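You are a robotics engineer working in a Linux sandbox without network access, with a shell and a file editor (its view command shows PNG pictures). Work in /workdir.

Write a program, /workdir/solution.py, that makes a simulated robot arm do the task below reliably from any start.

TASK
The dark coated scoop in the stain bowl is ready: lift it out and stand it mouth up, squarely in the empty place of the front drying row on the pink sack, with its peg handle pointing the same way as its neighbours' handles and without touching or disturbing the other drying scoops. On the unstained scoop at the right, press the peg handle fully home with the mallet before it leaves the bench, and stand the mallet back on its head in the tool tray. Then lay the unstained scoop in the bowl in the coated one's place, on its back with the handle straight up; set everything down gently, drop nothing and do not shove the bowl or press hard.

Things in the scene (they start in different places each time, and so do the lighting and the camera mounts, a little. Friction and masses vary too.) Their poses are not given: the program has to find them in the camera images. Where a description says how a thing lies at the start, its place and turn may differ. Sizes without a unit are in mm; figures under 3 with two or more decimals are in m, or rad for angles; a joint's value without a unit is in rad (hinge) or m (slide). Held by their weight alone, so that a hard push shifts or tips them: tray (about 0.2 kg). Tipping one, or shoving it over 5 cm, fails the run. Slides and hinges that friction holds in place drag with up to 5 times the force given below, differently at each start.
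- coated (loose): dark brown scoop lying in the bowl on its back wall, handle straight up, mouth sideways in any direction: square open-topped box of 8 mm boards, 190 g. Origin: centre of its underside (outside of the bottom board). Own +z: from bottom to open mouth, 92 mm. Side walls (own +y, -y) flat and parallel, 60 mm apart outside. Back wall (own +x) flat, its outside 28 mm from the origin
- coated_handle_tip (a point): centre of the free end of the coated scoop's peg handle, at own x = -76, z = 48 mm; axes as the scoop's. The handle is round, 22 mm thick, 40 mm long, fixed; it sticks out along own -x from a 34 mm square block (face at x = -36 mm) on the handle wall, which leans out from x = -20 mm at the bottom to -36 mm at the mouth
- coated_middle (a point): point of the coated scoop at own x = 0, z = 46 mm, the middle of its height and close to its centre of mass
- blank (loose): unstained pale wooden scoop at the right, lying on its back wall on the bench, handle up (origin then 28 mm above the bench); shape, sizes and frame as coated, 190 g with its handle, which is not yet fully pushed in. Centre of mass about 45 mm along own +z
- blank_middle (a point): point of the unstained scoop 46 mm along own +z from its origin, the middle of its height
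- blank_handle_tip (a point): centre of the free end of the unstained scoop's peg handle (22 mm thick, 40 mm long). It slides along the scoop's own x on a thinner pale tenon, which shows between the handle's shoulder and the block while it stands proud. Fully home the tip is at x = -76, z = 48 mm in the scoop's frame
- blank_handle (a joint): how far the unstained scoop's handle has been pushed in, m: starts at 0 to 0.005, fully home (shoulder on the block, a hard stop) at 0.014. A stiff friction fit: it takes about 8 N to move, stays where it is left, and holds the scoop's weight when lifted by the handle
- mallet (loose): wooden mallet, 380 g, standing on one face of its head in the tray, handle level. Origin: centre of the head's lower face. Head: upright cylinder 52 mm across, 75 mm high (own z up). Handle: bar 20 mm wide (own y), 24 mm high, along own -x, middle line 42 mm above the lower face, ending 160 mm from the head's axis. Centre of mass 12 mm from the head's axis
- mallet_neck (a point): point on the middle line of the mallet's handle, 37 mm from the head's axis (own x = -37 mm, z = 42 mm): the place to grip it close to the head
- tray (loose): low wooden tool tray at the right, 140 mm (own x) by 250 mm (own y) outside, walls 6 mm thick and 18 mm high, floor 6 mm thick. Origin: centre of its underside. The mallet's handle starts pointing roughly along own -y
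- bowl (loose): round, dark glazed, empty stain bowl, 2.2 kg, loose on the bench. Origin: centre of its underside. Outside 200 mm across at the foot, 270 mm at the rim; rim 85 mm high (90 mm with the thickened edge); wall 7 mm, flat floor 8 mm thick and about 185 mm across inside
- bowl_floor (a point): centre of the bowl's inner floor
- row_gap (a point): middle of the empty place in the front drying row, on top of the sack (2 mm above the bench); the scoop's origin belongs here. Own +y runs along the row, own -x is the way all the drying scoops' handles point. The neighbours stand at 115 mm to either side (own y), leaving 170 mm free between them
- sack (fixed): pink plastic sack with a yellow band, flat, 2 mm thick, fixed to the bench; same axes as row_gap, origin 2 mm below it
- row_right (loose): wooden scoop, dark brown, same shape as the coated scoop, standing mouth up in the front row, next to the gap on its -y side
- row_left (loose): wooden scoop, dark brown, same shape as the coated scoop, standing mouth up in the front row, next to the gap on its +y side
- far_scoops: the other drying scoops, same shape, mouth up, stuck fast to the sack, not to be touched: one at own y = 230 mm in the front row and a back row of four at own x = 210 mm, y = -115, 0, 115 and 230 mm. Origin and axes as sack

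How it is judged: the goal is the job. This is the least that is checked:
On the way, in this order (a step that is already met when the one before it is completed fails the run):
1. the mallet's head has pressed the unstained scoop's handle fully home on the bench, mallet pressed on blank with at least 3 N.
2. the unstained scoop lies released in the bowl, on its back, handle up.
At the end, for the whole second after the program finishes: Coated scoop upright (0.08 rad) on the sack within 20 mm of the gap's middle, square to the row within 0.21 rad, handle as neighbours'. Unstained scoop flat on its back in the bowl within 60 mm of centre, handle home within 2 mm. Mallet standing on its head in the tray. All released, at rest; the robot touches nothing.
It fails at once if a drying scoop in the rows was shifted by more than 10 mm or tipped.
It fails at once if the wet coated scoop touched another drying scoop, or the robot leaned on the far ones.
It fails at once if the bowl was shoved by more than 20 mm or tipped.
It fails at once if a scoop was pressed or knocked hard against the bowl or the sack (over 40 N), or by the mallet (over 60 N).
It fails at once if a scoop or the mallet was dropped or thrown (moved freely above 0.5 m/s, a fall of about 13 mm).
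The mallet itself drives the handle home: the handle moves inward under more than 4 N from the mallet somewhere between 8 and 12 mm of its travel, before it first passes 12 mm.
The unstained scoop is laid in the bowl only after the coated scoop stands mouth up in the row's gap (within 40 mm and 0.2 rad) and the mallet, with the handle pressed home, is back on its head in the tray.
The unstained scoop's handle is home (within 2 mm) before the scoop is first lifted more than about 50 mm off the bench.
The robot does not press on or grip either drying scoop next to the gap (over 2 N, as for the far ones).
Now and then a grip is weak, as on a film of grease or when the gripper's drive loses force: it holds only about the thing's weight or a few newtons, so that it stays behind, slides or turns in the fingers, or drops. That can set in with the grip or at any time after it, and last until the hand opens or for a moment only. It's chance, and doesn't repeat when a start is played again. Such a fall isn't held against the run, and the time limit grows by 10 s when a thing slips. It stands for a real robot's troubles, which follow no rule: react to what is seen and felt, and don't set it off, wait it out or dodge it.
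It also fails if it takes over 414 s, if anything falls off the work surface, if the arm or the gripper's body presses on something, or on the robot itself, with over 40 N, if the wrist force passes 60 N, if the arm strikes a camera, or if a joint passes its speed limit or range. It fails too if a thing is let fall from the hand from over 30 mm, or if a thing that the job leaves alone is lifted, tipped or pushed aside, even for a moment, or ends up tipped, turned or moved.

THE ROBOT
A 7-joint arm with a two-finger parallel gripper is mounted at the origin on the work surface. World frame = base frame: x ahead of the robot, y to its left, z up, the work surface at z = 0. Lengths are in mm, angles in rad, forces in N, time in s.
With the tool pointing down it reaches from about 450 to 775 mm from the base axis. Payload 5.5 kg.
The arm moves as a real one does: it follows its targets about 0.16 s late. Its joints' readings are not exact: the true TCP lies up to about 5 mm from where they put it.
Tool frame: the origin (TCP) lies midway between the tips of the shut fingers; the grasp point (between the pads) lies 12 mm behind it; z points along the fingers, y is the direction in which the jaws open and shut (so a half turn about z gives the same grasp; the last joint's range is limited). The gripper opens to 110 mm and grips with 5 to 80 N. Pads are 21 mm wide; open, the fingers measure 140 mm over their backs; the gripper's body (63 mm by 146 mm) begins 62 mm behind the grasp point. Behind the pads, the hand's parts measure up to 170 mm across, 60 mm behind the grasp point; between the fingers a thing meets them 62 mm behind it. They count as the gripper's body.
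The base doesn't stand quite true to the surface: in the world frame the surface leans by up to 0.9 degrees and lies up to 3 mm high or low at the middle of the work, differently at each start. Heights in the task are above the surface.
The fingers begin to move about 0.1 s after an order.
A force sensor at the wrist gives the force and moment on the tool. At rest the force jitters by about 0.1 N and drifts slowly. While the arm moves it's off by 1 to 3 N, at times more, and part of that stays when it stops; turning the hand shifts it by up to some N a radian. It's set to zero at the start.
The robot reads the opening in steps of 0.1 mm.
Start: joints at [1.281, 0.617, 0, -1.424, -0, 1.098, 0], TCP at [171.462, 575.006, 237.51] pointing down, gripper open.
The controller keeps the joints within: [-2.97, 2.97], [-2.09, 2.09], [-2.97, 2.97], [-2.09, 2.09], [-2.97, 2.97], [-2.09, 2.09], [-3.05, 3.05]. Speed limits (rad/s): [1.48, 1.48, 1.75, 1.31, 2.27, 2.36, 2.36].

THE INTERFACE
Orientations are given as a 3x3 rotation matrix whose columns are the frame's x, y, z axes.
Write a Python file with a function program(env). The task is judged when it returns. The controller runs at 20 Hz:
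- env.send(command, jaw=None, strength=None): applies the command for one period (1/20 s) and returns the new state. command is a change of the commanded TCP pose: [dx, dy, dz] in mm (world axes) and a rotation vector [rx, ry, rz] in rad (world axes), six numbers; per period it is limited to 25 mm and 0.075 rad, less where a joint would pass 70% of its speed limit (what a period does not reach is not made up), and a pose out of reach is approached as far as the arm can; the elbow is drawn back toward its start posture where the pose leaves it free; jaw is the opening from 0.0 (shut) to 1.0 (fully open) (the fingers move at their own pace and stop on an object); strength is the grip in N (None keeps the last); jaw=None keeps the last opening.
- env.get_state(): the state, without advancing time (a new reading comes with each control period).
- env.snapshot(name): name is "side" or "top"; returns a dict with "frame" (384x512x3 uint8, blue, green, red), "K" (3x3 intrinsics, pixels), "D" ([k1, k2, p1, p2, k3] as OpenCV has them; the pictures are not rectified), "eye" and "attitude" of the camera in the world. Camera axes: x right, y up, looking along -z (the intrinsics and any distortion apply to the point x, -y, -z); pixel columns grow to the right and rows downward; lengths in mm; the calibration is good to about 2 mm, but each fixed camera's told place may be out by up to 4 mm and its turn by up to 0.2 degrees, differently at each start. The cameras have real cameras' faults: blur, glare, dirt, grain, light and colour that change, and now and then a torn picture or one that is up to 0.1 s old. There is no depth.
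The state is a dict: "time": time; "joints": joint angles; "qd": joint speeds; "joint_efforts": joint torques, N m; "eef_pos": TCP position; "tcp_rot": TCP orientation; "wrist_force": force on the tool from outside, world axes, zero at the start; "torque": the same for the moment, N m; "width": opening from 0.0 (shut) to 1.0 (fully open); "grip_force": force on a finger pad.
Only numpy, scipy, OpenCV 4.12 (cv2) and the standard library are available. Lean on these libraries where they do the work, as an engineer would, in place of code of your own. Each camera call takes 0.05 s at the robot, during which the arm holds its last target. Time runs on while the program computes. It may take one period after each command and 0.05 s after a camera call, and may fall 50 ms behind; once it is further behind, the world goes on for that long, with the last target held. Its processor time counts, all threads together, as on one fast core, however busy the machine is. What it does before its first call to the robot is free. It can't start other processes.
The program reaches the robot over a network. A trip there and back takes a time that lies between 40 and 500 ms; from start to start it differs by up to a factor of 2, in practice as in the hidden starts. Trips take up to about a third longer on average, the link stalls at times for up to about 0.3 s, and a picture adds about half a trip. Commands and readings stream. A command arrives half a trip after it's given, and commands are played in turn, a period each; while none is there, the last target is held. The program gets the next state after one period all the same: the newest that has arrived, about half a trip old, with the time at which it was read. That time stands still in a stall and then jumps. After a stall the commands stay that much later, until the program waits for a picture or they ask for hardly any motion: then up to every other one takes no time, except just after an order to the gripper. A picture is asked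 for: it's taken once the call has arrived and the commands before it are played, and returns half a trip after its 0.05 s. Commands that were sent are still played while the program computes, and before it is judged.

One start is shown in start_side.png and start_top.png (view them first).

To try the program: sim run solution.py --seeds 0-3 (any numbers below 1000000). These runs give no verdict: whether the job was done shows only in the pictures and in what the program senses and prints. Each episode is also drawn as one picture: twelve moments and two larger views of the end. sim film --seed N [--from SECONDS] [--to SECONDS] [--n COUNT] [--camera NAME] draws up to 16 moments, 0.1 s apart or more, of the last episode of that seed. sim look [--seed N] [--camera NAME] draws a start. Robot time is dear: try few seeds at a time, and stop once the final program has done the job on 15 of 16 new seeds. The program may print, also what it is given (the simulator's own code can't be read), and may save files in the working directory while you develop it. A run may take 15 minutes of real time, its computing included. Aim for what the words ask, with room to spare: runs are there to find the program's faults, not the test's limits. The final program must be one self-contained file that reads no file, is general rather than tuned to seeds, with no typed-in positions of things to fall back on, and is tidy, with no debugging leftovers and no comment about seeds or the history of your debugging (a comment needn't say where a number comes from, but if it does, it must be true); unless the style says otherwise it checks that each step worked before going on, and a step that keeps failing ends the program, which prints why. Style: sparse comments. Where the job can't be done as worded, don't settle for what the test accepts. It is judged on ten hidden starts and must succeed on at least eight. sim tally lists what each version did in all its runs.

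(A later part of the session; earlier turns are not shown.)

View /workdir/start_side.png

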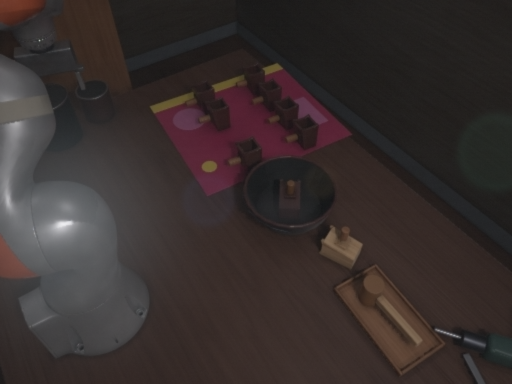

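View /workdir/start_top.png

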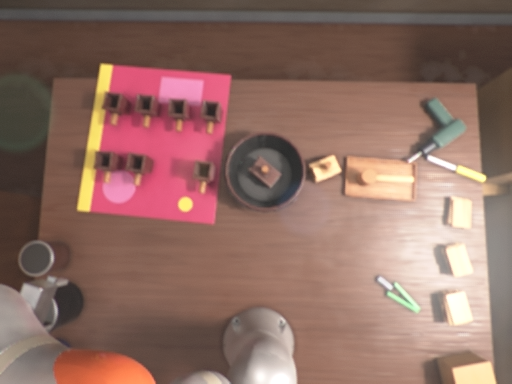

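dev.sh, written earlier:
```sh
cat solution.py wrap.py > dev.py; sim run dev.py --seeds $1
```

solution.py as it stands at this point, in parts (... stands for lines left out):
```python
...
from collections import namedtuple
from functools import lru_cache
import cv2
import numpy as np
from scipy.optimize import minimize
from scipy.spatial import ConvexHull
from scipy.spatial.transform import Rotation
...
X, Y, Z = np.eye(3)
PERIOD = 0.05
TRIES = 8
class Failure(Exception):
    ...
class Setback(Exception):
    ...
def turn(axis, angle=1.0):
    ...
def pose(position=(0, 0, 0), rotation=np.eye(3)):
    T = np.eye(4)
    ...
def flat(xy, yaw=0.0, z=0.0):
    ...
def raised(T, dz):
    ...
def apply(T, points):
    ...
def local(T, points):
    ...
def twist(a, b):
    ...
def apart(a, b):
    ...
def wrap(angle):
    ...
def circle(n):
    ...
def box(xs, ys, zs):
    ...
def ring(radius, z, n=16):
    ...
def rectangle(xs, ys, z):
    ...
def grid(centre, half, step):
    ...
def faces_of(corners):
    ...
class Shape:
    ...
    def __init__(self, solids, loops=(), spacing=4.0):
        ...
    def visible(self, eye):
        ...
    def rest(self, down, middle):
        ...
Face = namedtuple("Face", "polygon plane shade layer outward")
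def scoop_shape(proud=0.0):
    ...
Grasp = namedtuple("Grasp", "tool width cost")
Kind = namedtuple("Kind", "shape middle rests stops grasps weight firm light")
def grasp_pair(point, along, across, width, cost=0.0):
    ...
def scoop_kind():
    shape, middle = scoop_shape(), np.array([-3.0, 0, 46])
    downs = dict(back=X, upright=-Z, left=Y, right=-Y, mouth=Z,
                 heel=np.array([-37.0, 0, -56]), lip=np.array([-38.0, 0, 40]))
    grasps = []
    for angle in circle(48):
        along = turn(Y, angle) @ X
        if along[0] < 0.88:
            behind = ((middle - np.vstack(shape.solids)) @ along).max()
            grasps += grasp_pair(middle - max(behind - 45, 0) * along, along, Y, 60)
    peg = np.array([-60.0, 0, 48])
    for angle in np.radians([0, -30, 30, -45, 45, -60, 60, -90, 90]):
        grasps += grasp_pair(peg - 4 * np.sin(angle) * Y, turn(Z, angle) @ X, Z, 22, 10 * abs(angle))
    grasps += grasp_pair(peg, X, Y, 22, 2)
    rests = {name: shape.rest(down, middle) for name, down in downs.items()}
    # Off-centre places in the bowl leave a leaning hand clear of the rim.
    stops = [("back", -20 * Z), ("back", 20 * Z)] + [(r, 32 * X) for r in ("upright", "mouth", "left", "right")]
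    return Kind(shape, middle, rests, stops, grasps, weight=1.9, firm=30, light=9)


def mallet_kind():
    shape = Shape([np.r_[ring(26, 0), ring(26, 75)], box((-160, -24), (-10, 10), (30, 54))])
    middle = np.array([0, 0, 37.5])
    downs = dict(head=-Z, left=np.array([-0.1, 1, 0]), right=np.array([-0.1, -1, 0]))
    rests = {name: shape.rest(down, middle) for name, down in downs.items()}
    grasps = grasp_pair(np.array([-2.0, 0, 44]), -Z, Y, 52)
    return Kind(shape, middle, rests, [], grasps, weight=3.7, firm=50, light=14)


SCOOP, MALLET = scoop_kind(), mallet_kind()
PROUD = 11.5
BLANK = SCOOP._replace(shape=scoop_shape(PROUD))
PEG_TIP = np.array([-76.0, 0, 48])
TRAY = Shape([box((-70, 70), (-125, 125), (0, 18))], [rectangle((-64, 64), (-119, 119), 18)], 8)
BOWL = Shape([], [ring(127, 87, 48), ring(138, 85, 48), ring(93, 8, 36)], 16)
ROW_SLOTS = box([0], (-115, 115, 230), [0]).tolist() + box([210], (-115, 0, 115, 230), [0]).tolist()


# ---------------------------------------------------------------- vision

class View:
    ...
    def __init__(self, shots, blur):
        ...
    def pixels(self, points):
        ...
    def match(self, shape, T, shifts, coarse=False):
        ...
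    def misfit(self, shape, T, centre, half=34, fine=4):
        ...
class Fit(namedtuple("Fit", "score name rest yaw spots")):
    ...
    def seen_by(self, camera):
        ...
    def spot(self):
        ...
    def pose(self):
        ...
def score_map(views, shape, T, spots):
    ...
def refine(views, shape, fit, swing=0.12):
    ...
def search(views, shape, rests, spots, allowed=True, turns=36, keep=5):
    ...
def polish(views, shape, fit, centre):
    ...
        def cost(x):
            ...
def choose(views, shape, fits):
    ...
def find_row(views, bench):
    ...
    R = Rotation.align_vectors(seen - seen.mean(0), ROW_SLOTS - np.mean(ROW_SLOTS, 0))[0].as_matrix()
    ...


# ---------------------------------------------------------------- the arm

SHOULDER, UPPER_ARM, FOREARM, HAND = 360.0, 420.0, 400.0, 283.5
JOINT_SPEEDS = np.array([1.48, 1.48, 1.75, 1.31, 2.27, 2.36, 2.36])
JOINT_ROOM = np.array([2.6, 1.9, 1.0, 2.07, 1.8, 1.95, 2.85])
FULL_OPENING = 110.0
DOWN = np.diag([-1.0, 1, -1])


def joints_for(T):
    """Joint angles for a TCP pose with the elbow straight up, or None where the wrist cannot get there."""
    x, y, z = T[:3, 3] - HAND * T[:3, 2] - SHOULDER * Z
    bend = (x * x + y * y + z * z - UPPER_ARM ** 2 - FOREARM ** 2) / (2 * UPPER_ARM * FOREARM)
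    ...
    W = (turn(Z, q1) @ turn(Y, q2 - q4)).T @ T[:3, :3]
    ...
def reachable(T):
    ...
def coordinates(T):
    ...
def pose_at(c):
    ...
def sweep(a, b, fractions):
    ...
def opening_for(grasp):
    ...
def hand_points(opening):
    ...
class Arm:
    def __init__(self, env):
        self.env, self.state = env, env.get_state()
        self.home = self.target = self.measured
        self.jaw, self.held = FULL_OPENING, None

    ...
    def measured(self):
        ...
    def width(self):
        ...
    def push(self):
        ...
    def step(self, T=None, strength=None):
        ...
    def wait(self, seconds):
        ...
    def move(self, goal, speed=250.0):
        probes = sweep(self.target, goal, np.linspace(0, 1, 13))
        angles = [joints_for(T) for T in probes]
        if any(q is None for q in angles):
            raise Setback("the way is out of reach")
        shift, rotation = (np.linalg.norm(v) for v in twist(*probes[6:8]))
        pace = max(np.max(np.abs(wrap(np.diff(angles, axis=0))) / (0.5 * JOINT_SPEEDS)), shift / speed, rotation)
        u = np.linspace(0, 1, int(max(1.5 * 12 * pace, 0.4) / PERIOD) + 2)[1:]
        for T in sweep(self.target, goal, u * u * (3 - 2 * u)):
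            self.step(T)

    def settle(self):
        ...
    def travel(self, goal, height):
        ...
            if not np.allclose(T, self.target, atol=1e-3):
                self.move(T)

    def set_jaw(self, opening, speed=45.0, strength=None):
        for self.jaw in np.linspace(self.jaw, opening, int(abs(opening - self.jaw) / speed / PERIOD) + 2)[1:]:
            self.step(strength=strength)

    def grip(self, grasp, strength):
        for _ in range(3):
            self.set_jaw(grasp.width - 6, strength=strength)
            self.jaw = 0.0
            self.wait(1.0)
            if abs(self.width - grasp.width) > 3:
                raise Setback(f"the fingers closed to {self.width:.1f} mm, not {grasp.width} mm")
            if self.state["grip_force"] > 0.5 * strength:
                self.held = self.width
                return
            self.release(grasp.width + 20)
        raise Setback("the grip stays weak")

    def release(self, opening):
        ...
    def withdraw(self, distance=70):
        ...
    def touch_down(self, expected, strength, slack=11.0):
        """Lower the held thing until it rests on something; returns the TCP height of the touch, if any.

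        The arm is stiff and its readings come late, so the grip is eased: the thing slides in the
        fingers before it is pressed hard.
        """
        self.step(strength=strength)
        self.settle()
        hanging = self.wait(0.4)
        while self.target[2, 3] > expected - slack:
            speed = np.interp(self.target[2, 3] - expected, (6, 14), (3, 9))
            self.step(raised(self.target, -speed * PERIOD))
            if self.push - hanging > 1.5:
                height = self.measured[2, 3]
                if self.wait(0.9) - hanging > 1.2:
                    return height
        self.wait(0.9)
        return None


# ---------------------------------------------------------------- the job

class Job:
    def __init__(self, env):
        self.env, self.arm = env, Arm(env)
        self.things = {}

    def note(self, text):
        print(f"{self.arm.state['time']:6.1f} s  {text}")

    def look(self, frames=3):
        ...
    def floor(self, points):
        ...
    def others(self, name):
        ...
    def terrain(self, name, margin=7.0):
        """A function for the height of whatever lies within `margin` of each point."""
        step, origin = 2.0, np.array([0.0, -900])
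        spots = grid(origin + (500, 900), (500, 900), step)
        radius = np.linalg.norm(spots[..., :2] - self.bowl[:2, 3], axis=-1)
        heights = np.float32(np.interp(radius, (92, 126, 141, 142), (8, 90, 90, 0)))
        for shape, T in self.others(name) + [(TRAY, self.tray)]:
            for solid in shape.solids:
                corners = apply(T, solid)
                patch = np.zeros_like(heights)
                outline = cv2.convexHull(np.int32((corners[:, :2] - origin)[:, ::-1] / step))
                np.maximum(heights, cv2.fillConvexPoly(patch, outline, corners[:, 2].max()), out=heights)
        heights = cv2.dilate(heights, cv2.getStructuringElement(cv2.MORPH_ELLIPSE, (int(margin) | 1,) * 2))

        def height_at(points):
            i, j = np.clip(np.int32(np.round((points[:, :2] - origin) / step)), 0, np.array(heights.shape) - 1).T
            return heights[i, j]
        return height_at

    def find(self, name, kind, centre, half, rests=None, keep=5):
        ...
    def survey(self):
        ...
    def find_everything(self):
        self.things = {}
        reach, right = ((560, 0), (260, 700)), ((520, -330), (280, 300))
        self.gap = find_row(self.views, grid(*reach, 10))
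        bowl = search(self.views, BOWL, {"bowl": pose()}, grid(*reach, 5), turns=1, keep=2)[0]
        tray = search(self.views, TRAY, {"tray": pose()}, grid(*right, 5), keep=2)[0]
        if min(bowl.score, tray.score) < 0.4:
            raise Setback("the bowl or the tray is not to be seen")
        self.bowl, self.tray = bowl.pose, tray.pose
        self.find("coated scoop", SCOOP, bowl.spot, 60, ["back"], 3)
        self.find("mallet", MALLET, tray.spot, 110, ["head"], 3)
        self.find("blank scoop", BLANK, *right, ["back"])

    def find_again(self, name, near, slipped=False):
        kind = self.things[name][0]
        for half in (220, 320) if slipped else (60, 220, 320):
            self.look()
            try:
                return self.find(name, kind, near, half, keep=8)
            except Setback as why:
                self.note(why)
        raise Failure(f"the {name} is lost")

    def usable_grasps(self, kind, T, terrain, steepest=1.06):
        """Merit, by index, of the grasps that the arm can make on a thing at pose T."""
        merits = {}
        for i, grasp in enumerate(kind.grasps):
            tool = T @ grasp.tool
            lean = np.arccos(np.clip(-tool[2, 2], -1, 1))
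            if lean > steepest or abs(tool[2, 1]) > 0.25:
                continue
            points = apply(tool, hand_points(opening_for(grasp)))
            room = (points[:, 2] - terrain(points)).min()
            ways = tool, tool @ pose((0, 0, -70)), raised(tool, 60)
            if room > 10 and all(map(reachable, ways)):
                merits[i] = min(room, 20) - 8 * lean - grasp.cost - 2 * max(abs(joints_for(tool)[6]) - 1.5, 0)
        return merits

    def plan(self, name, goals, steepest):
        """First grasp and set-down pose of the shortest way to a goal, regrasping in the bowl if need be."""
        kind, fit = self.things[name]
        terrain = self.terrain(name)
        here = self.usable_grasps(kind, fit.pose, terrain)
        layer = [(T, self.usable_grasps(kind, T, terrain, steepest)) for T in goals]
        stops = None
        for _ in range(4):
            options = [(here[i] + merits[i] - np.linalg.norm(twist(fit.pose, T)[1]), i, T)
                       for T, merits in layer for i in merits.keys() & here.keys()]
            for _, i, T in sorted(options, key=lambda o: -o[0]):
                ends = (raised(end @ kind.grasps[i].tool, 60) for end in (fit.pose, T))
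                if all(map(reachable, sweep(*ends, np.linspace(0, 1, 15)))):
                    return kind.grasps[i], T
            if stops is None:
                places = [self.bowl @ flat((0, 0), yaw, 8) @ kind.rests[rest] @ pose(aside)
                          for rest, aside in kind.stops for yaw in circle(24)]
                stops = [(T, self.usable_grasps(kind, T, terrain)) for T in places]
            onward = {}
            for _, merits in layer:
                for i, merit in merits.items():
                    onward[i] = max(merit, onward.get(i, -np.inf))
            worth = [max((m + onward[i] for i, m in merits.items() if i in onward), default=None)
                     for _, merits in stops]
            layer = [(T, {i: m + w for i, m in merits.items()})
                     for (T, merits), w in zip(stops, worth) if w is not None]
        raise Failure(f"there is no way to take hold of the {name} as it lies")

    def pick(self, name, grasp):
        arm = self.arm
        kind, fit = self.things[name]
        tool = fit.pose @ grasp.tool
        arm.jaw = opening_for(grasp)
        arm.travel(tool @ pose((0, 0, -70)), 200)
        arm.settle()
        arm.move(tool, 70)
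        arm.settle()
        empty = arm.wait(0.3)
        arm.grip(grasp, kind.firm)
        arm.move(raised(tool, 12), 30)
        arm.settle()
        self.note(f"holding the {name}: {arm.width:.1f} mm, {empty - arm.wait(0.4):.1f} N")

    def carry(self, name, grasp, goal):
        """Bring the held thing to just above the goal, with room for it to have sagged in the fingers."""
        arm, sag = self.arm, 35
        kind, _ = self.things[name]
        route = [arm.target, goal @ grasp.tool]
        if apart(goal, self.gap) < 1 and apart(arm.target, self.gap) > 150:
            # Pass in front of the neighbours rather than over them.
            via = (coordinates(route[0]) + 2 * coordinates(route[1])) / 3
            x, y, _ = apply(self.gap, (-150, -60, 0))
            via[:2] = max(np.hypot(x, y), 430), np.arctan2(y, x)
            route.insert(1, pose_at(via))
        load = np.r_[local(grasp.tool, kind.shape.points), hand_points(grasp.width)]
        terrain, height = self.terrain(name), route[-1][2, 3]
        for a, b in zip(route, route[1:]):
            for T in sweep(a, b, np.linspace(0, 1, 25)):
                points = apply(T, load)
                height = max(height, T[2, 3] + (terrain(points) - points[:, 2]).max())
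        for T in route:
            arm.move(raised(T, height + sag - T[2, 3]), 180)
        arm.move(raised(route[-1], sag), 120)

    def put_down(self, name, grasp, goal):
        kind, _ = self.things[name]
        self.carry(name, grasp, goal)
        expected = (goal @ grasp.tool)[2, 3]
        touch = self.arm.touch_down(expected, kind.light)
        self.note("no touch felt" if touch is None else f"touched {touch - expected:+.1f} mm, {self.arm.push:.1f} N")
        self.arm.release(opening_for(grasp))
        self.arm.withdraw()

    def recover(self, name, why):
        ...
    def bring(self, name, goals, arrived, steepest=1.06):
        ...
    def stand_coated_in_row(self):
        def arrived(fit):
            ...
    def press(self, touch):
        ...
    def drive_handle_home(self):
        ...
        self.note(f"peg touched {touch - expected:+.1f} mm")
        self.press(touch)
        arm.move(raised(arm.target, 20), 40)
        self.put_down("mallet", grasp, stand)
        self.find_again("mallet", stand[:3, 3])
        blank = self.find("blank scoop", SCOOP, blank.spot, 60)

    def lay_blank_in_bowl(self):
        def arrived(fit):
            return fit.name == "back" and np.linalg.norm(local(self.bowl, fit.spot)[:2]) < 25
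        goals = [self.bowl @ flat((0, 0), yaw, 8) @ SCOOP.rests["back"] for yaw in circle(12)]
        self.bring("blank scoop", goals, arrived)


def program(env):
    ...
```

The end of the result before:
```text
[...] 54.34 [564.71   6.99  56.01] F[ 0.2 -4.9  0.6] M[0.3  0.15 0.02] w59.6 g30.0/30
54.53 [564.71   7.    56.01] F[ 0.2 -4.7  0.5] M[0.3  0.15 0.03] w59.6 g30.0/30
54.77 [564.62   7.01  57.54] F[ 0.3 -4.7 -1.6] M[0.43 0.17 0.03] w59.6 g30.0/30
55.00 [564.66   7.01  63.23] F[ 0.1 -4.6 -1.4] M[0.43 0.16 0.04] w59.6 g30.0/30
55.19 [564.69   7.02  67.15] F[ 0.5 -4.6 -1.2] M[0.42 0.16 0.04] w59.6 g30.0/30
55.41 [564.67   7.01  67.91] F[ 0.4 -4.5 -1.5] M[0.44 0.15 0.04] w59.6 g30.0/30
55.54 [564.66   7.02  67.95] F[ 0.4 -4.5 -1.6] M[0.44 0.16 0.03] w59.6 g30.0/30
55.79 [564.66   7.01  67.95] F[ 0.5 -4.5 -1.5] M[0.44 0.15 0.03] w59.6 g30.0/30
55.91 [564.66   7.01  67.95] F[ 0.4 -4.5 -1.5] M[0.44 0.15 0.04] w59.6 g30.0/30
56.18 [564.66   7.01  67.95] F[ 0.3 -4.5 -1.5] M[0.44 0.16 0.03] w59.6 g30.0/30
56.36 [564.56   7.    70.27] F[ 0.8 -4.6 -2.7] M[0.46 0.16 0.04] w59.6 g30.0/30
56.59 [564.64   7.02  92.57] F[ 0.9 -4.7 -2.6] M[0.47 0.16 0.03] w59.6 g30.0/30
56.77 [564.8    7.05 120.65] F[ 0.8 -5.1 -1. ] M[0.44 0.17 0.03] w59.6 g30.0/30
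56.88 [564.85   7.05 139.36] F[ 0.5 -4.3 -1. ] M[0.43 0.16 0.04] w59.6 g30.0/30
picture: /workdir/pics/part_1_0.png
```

```bash
cd /workdir; python3 - <<'E'
s=open('solution.py').read()
def rep(a,b):
    global s
    assert s.count(a)==1,(s.count(a),a); s=s.replace(a,b)
def between(a,b,new):
    global s
    i=s.index(a); j=s.index(b,i); s=s[:i]+new+s[j:]
rep("firm=30, light=9","firm=30, light=7")
rep("firm=50, light=14","firm=50, light=10")
rep('''    grasps = grasp_pair(np.array([-2.0, 0, 44]), -Z, Y, 52)
''','''    grasps = grasp_pair(np.array([0.0, 0, 46]), -Z, Y, 52)
    for side in (1, -1):
        # A fallen mallet is taken by the top of its head, above the handle.
        grasps += grasp_pair(np.array([0, -3 * side, 76]), (side * Y - Z) / np.sqrt(2), X, 52, 20)
''')
rep('''TRAY = Shape(''','''TRAY_PARTS = ([box((-70, 70), (-125, 125), (0, 6))]
              + [box((64 * s, 70 * s), (-125, 125), (0, 18)) for s in (1, -1)]
              + [box((-70, 70), (119 * s, 125 * s), (0, 18)) for s in (1, -1)])
TRAY = Shape(''')
between("        for shape, T in self.others(name) + [(TRAY","        heights = cv2.dilate",'''        solids = [apply(T, solid) for shape, T in self.others(name) for solid in shape.solids]
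        for corners in solids + [apply(self.tray, part) for part in TRAY_PARTS]:
            outline = cv2.convexHull(np.int32((corners[:, :2] - origin)[:, ::-1] / step))
            heights = np.maximum(heights, cv2.fillConvexPoly(np.zeros_like(heights), outline, corners[:, 2].max()))
''')
rep('''        u = np.linspace(0, 1, int(max(1.5 * 12 * pace, 0.4) / PERIOD) + 2)[1:]
''','''        duration = max(1.5 * 12 * pace, np.sqrt(6 * 12 * shift / ACCELERATION), 0.3)
        u = np.linspace(0, 1, int(duration / PERIOD) + 2)[1:]
''')
rep("FULL_OPENING = 110.0\n","ACCELERATION = 550.0\nFULL_OPENING = 110.0\n")
between("    def grip(self","# ---------------------------------------------------------------- the job",'''    def grip(self, width, strength):
        for _ in range(3):
            self.set_jaw(width - 6, strength=strength)
            self.jaw = 0.0
            self.wait(1.0)
            if abs(self.width - width) > 3:
                raise Setback(f"the fingers closed to {self.width:.1f} mm, not {width} mm")
            if self.state["grip_force"] > 0.25 * strength:
                self.held = self.width
                return
            self.release(width + 10)
        raise Setback("the grip stays weak")

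    def release(self, opening):
        self.held, self.jaw = None, max(self.jaw, self.width - 2)
        self.set_jaw(opening)
        self.wait(0.3)

    def weigh(self, lift, kind):
        """Lift a little; tells whether the thing's weight came along."""
        self.settle()
        before = self.wait(0.3)
        self.move(raised(self.target, lift), 30)
        self.settle()
        return before - self.wait(0.3) > 0.4 * kind.weight

    def touch_down(self, expected, kind, slack=11.0):
        """Lower the held thing until it rests; returns the TCP height of the touch, if one was felt.

        The arm is stiff and its readings come late, so the grip is eased: the thing slides in the
        fingers before it is pressed hard.
        """
        self.settle()
        self.step(strength=kind.light)
        hanging = self.wait(0.4)
        while self.target[2, 3] > expected - slack:
            above = self.target[2, 3] - expected
            self.step(raised(self.target, -PERIOD * np.interp(above, (6, 14), (3, 9))))
            # Well above its place, a light touch is only a corner of a thing that has turned in the fingers.
            enough = 0.7 * kind.weight if above < 9 else kind.weight + 5
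            if self.push - hanging > enough:
                height = self.measured[2, 3]
                if self.wait(0.9) - hanging > enough:
                    return height
        self.wait(0.9)
        return None

    def press(self, touch, free):
        """Push the peg in with the mallet until the force climbs above the peg's sliding friction.

        `free` is the travel that is certainly left. Returns the travel made and whether the stop was felt.
        """
        self.step(strength=80)
        self.wait(0.3)
        depths, forces, drag = [], [], None
        while touch - self.target[2, 3] < 20:
            speed = 2 if touch - self.target[2, 3] < free else 0.35 if drag and drag < 25 else 0.25
            self.step(raised(self.target, -speed * PERIOD))
            depths.append(touch - self.measured[2, 3])
            forces.append(self.push - self.unloaded)
            sliding = [f for d, f in zip(depths, forces) if 2 < d < depths[-1] - 0.7]
            drag = np.percentile(sliding, 75) if sliding else None
            limit = min(drag + 6, 45) if drag else 45
            if forces[-1] > limit and self.wait(0.9) - self.unloaded > limit - 1:
                print("press", drag, depths[-1], self.push - self.unloaded)
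                return depths[-1], True
            if drag and max(forces[-30:]) < max(0.6 * drag, 5.5):
                break
        return depths[-1], False


''')
rep("        hanging = self.wait(0.4)\n        while","        self.unloaded = self.wait(0.4)\n        while")
s=s.replace("self.push - hanging","self.push - self.unloaded").replace("self.wait(0.9) - hanging","self.wait(0.9) - self.unloaded")
rep("self.jaw, self.held = FULL_OPENING, None","self.jaw, self.held, self.unloaded = FULL_OPENING, None, 0.0")
rep("terrain, steepest=1.06):\n        \"\"\"Merit","terrain, least_room, steepest=STEEPEST):\n        \"\"\"Merit")
rep("if room > 10 and","if room > least_room and")
rep("TRIES = 8\n","TRIES = 8\nSTEEPEST = 1.06\nAPPROACH = 70.0\n")
s=s.replace("pose((0, 0, -70))","pose((0, 0, -APPROACH))")
between("    def plan(self","    def carry(self",'''    def first_move(self, name, goals, steepest, least_room):
        """Grasp and set-down pose that begin the shortest way to a goal, regrasping in the bowl if need be."""
        kind, fit = self.things[name]
        terrain = self.terrain(name)
        here = self.usable_grasps(kind, fit.pose, terrain, least_room)
        layer = [(T, self.usable_grasps(kind, T, terrain, least_room, steepest)) for T in goals]
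        stops = None
        for _ in range(5):
            options = [(here[i] + merits[i] - np.linalg.norm(twist(fit.pose, T)[1]), i, T)
                       for T, merits in layer for i in merits.keys() & here.keys()]
            for _, i, T in sorted(options, key=lambda o: -o[0]):
                ends = (raised(end @ kind.grasps[i].tool, 60) for end in (fit.pose, T))
                if all(map(reachable, sweep(*ends, np.linspace(0, 1, 15)))):
                    return kind.grasps[i], T
            if stops is None:
                places = [self.bowl @ flat((0, 0), yaw, 8) @ kind.rests[rest] @ pose(aside)
                          for rest, aside in kind.stops for yaw in circle(24)]
                stops = [(T, self.usable_grasps(kind, T, terrain, least_room)) for T in places]
            onward = {}
            for _, merits in layer:
                for i, merit in merits.items():
                    onward[i] = max(merit, onward.get(i, -np.inf))
            layer = []
            for T, merits in stops:
                ways_on = [merits[i] + onward[i] for i in merits.keys() & onward.keys()]
                if ways_on:
                    layer.append((T, {i: merit + max(ways_on) for i, merit in merits.items()}))
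        return None

    def plan(self, name, goals, steepest):
        move = self.first_move(name, goals, steepest, 10) or self.first_move(name, goals, steepest, 3)
        if move is None:
            raise Failure(f"there is no way to take hold of the {name} as it lies")
        return move

    def pick(self, name, grasp):
        arm = self.arm
        kind, fit = self.things[name]
        tool = fit.pose @ grasp.tool
        arm.jaw = opening_for(grasp)
        arm.travel(tool @ pose((0, 0, -APPROACH)), 200)
        arm.settle()
        arm.move(tool, 70)
        arm.wait(0.3)
        arm.grip(grasp.width, kind.firm)
        if not arm.weigh(12, kind):
            raise Setback("it stayed behind")

''')
between("    def put_down(self","    def lay_blank",'''    def let_go(self, grasp):
        self.arm.release(opening_for(grasp))
        self.arm.move(self.arm.target @ pose((0, 0, -APPROACH)), 120)

    def put_down(self, name, grasp, goal):
        kind, _ = self.things[name]
        self.carry(name, grasp, goal)
        expected = (goal @ grasp.tool)[2, 3]
        touch = self.arm.touch_down(expected, kind)
        self.note("no touch felt" if touch is None else f"touched {touch - expected:+.1f} mm, {self.arm.push - self.arm.unloaded:.1f} N")
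        self.let_go(grasp)
        self.find_again(name, apply(goal, kind.middle))

    def recover(self, name, grasp, why):
        """Put back whatever is still between the fingers, and see where the thing is now."""
        arm = self.arm
        kind, fit = self.things[name]
        taken = fit.pose @ grasp.tool
        self.note(f"{name}: {why}")
        near, arm.held = arm.measured[:3, 3], None
        arm.wait(0.5)
        lifted = not np.allclose(arm.target, taken, atol=0.1)
        if lifted and arm.jaw == 0 and arm.width > 4:
            if apart(arm.target, taken) > 1:
                arm.travel(raised(taken, 80), arm.target[2, 3] + 30)
            arm.touch_down(taken[2, 3], kind, slack=0)
            near, lifted = taken[:3, 3], False
        if not lifted:
            self.let_go(grasp)
        self.find_again(name, near, slipped=True)

    def bring(self, name, goals, arrived, steepest=STEEPEST):
        for _ in range(TRIES):
            if arrived(self.things[name][1]):
                return
            grasp, goal = self.plan(name, goals, steepest)
            try:
                self.pick(name, grasp)
                self.put_down(name, grasp, goal)
            except Setback as why:
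                self.recover(name, grasp, why)
        if not arrived(self.things[name][1]):
            raise Failure(f"the {name} is not in its place after {TRIES} moves")

    def stand_coated_in_row(self):
        def arrived(fit):
            shift, rotation = twist(self.gap, fit.pose)
            self.note(f"{local(self.gap, fit.pose[:3, 3]).round(1)} {rotation.round(2)}")
            return np.linalg.norm(shift[:2]) < 13 and np.linalg.norm(rotation) < 0.13
        self.bring("coated scoop", [self.gap], arrived, steepest=0.3)

    def press_peg(self, grasp, heading):
        """With the mallet in hand, press the peg home and lift the mallet off it."""
        arm = self.arm
        tip = apply(self.things["blank scoop"][1].pose, PEG_TIP) + PROUD * Z
        # With the peg under its centre of mass the mallet can stand there while the hand grips anew.
        on_peg = pose(tip, heading) @ pose(6 * X)
        self.carry("mallet", grasp, on_peg)
        touch = arm.touch_down((on_peg @ grasp.tool)[2, 3], MALLET, slack=20)
        if touch is None:
            raise Setback("the peg was not felt")
        self.note(f"peg touched {touch - (on_peg @ grasp.tool)[2, 3]:+.1f} mm")
        for _ in range(3):
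            if not self.peg_home:
                free, self.free_travel = self.free_travel, 0
                travel, stopped = arm.press(touch, free)
                self.peg_home, self.free_travel = stopped and travel > free, max(free - travel, 0)
                self.note(f"peg pressed {travel:.1f} mm, {'home' if self.peg_home else 'not home'}")
            if self.peg_home:
                if arm.weigh(6, MALLET) and arm.push - arm.unloaded < 0.6 * MALLET.weight:
                    return
                arm.touch_down(arm.target[2, 3] - 6, MALLET, slack=1)
            arm.release(grasp.width + 8)
            arm.grip(grasp.width, MALLET.firm)
            touch = arm.target[2, 3]
        raise Setback("it keeps sliding in the fingers")

    def drive_handle_home(self):
        def in_tray(fit):
            return fit.name == "head" and (np.abs(local(self.tray, fit.spot)[:2]) < (42, 97)).all()
        stand = self.things["mallet"][1].pose
        for _ in range(4):
            self.bring("mallet", [stand], in_tray)
            if self.peg_home:
                self.things["blank scoop"] = SCOOP, self.things["blank scoop"][1]
            blank = self.find_again("blank scoop", self.things["blank scoop"][1].spot, fresh=False)
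            if self.peg_home:
                return
            if blank.name != "back":
                raise Failure("the blank scoop was knocked over before its handle was home")
            grasp, _ = self.plan("mallet", [stand], 0.3)
            try:
                self.pick("mallet", grasp)
                self.press_peg(grasp, self.things["mallet"][1].pose[:3, :3])
                self.put_down("mallet", grasp, stand)
            except Setback as why:
                self.recover("mallet", grasp, why)
        raise Failure("the handle could not be pressed home")

''')
rep("        self.things = {}\n\n    def note","        self.things = {}\n        self.peg_home, self.free_travel = False, 7.0\n\n    def note")
between("    def find_again","    def usable_grasps",'''    def find_again(self, name, near, slipped=False, fresh=True):
        kind = self.things[name][0]
        for half in (220, 320) if slipped else (60, 220, 320):
            if fresh:
                self.look()
            try:
                return self.find(name, kind, near, half, keep=8)
            except Setback as why:
                self.note(why)
                fresh = True
        raise Failure(f"the {name} is lost")

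''')
rep('''print(f"{self.arm.state['time']:6.1f} s''','''print(f"{self.env.get_state()['time']:6.1f} s''')
open('solution.py','w').write(s)
E
time sh dev.sh 0-3
```

```text
seed 0: ran (201.75 s, 10.07 s of it while the program computed)
  peaks (forces smoothed over 0.04 s; joint_speed as a share of its limit): {'wrist_N': 30.76, 'joint_speed': 0.47}
  printed:
       7.8 s  coated scoop: back at [563.   7.], turned -1.92, match 0.65
       7.9 s  mallet: head at [ 551. -368.], turned 1.38, match 0.92
       9.4 s  blank scoop: back at [ 539. -192.], turned -0.43, match 0.78
       9.4 s  [  39.5 -276.9   34. ] [ 1.5   0.9  -1.35]
      34.4 s  touched +8.7 mm, 16.4 N
      47.2 s  coated scoop: upright at [572. -15.], turned -1.32, match 0.64
      47.2 s  [  43.9 -345.4    6. ] [ 0.    0.   -1.16]
      73.6 s  touched +2.9 mm, 17.2 N
      85.2 s  coated scoop: upright at [582. 336.], turned -0.21, match 0.48
      85.2 s  [3.5 5.9 0. ] [ 0.    0.   -0.06]
      85.9 s  blank scoop: back at [ 539. -192.], turned -0.43, match 0.79
     110.8 s  peg touched +4.1 mm
    press 12.251137379905613 11.174653726584438 22.719881527133523
     128.0 s  peg pressed 11.2 mm, home
     146.3 s  touched +3.6 mm, 24.9 N
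     161.4 s  mallet: head at [ 553. -369.], turned 1.37, match 0.91
     162.4 s  blank scoop: back at [ 540. -192.], turned -0.43, match 0.79
     187.2 s  touched +2.1 mm, 14.8 N
     200.1 s  blank scoop: back at [564.  10.], turned -0.50, match 0.75
     200.1 s  done
    /workdir/logs/2_347_-7.pkl
seed 1: stopped at 30.18 s: the force at the wrist passed 60 N (30.18 s, 4.0 s of it while the program computed)
  peaks (forces smoothed over 0.04 s; joint_speed as a share of its limit): {'wrist_N': 60.29, 'joint_speed': 0.42}
  printed:
       7.7 s  coated scoop: back at [628.   8.], turned -1.75, match 0.61
       7.8 s  mallet: head at [ 618. -234.], turned 1.55, match 0.96
       9.3 s  blank scoop: back at [ 464. -370.], turned 1.39, match 0.67
       9.3 s  [  26.1 -319.6   34. ] [ 1.29  1.22 -1.44]
      23.2 s  coated scoop: it slipped out of the fingers
    /workdir/logs/1_364_25.pkl
seed 2: ran (305.86 s, 16.26 s of it while the program computed)
  peaks (forces smoothed over 0.04 s; joint_speed as a share of its limit): {'wrist_N': 15.76, 'joint_speed': 0.46}
  printed:
       8.5 s  coated scoop: back at [647.   7.], turned 2.94, match 0.61
       8.7 s  mallet: head at [ 662. -251.], turned 0.82, match 0.85
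      10.0 s  blank scoop: back at [ 485. -180.], turned 0.16, match 0.71
      10.0 s  [ 173.3 -317.    34. ] [-2.15  0.36  2.18]
      32.4 s  touched +0.0 mm, 17.3 N
      46.8 s  coated scoop: back at [669.   0.], turned 2.63, match 0.53
      46.8 s  [ 192.4 -334.4   34. ] [-1.94  0.64  2.01]
      78.1 s  touched -0.3 mm, 13.8 N
      92.2 s  coated scoop: upright at [656.  45.], turned 1.57, match 0.52
      92.2 s  [ 130.8 -270.5    6. ] [0.   0.   1.69]
     119.5 s  touched +7.6 mm, 16.8 N
     131.2 s  coated scoop: upright at [553. 342.], turned -1.73, match 0.40
     131.2 s  [-7.2  4.9  0. ] [-0.   -0.   -1.61]
     141.6 s  coated scoop: the fingers closed to 85.9 mm, not 60 mm
     157.3 s  coated scoop: heel at [552. 341.], turned -0.15, match 0.41
     157.3 s  [20.2  6.7 11. ] [-0.08 -0.58 -0.03]
     178.9 s  touched -1.5 mm, 17.3 N
     190.9 s  coated scoop: upright at [558. 341.], turned 2.98, match 0.31
     190.9 s  [-4.7  7.6  0. ] [0.  0.  3.1]
     216.3 s  touched +0.3 mm, 16.2 N
     228.6 s  coated scoop: upright at [561. 342.], turned 3.01, match 0.52
     228.6 s  [-2.  9.  0.] [0.   0.   3.13]
     254.3 s  touched +0.2 mm, 17.7 N
     266.8 s  coated scoop: upright at [562. 342.], turned 2.99, match 0.31
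     266.8 s  [-1.3  9.1  0. ] [0.   0.   3.11]
     291.8 s  touched -0.1 mm, 17.6 N
     304.1 s  coated scoop: upright at [560. 341.], turned 3.00, match 0.52
     304.1 s  [-2.8  8.1  0. ] [0.   0.   3.12]
     304.1 s  stopped: the coated scoop is not in its place after 8 moves
    /workdir/logs/4_341_-17.pkl
seed 3: ran (271.42 s, 12.62 s of it while the program computed)
  peaks (forces smoothed over 0.04 s; joint_speed as a share of its limit): {'wrist_N': 20.31, 'joint_speed': 0.47}
  printed:
       6.8 s  coated scoop: back at [453. -71.], turned -1.19, match 0.75
       7.0 s  mallet: head at [ 617. -299.], turned 1.53, match 0.95
       8.7 s  blank scoop: back at [ 383. -331.], turned -2.68, match 0.72
       8.7 s  [ -60.2 -263.3   34. ] [ 0.91  1.38 -0.94]
      35.8 s  touched +0.8 mm, 17.4 N
      48.8 s  coated scoop: upright at [ 467. -102.], turned -1.29, match 0.67
      48.8 s  [ -30.2 -340.6    6. ] [ 0.    0.   -1.32]
      75.0 s  touched +1.9 mm, 17.5 N
      86.3 s  coated scoop: upright at [485. 238.], turned -3.11, match 0.35
      86.3 s  [-6.8  1.5  0. ] [-0.   -0.   -3.14]
     110.6 s  touched +0.2 mm, 17.6 N
     122.7 s  coated scoop: upright at [482. 239.], turned -3.12, match 0.59
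     122.7 s  [-10.2   2.1   0. ] [0.   0.   3.14]
     147.4 s  touched +0.7 mm, 17.1 N
     159.0 s  coated scoop: upright at [483. 238.], turned 0.01, match 0.54
     159.0 s  [-2.5  1.1  0. ] [ 0.    0.   -0.01]
     160.0 s  blank scoop: back at [ 383. -331.], turned -2.68, match 0.72
     187.9 s  peg touched -5.6 mm
    press 12.067981609256218 9.646871726662198 23.438982809132796
     200.6 s  peg pressed 9.6 mm, home
     214.3 s  touched +0.7 mm, 21.9 N
     228.9 s  mallet: head at [ 621. -300.], turned 1.50, match 0.93
     230.6 s  blank scoop: back at [ 383. -331.], turned -2.68, match 0.73
     256.8 s  touched +2.6 mm, 16.2 N
     269.7 s  blank scoop: back at [460. -67.], turned -2.62, match 0.72
     269.7 s  done
    /workdir/logs/3_355_-13.pkl
seed 0 drawn, picture: /workdir/pics/film_15_0.png
seed 1 drawn, picture: /workdir/pics/film_15_1.png
seed 2 drawn, picture: /workdir/pics/film_15_2.png
seed 3 drawn, picture: /workdir/pics/film_15_3.png
4 run

real	4m16.529s
user	0m0.035s
sys	0m0.015s
```

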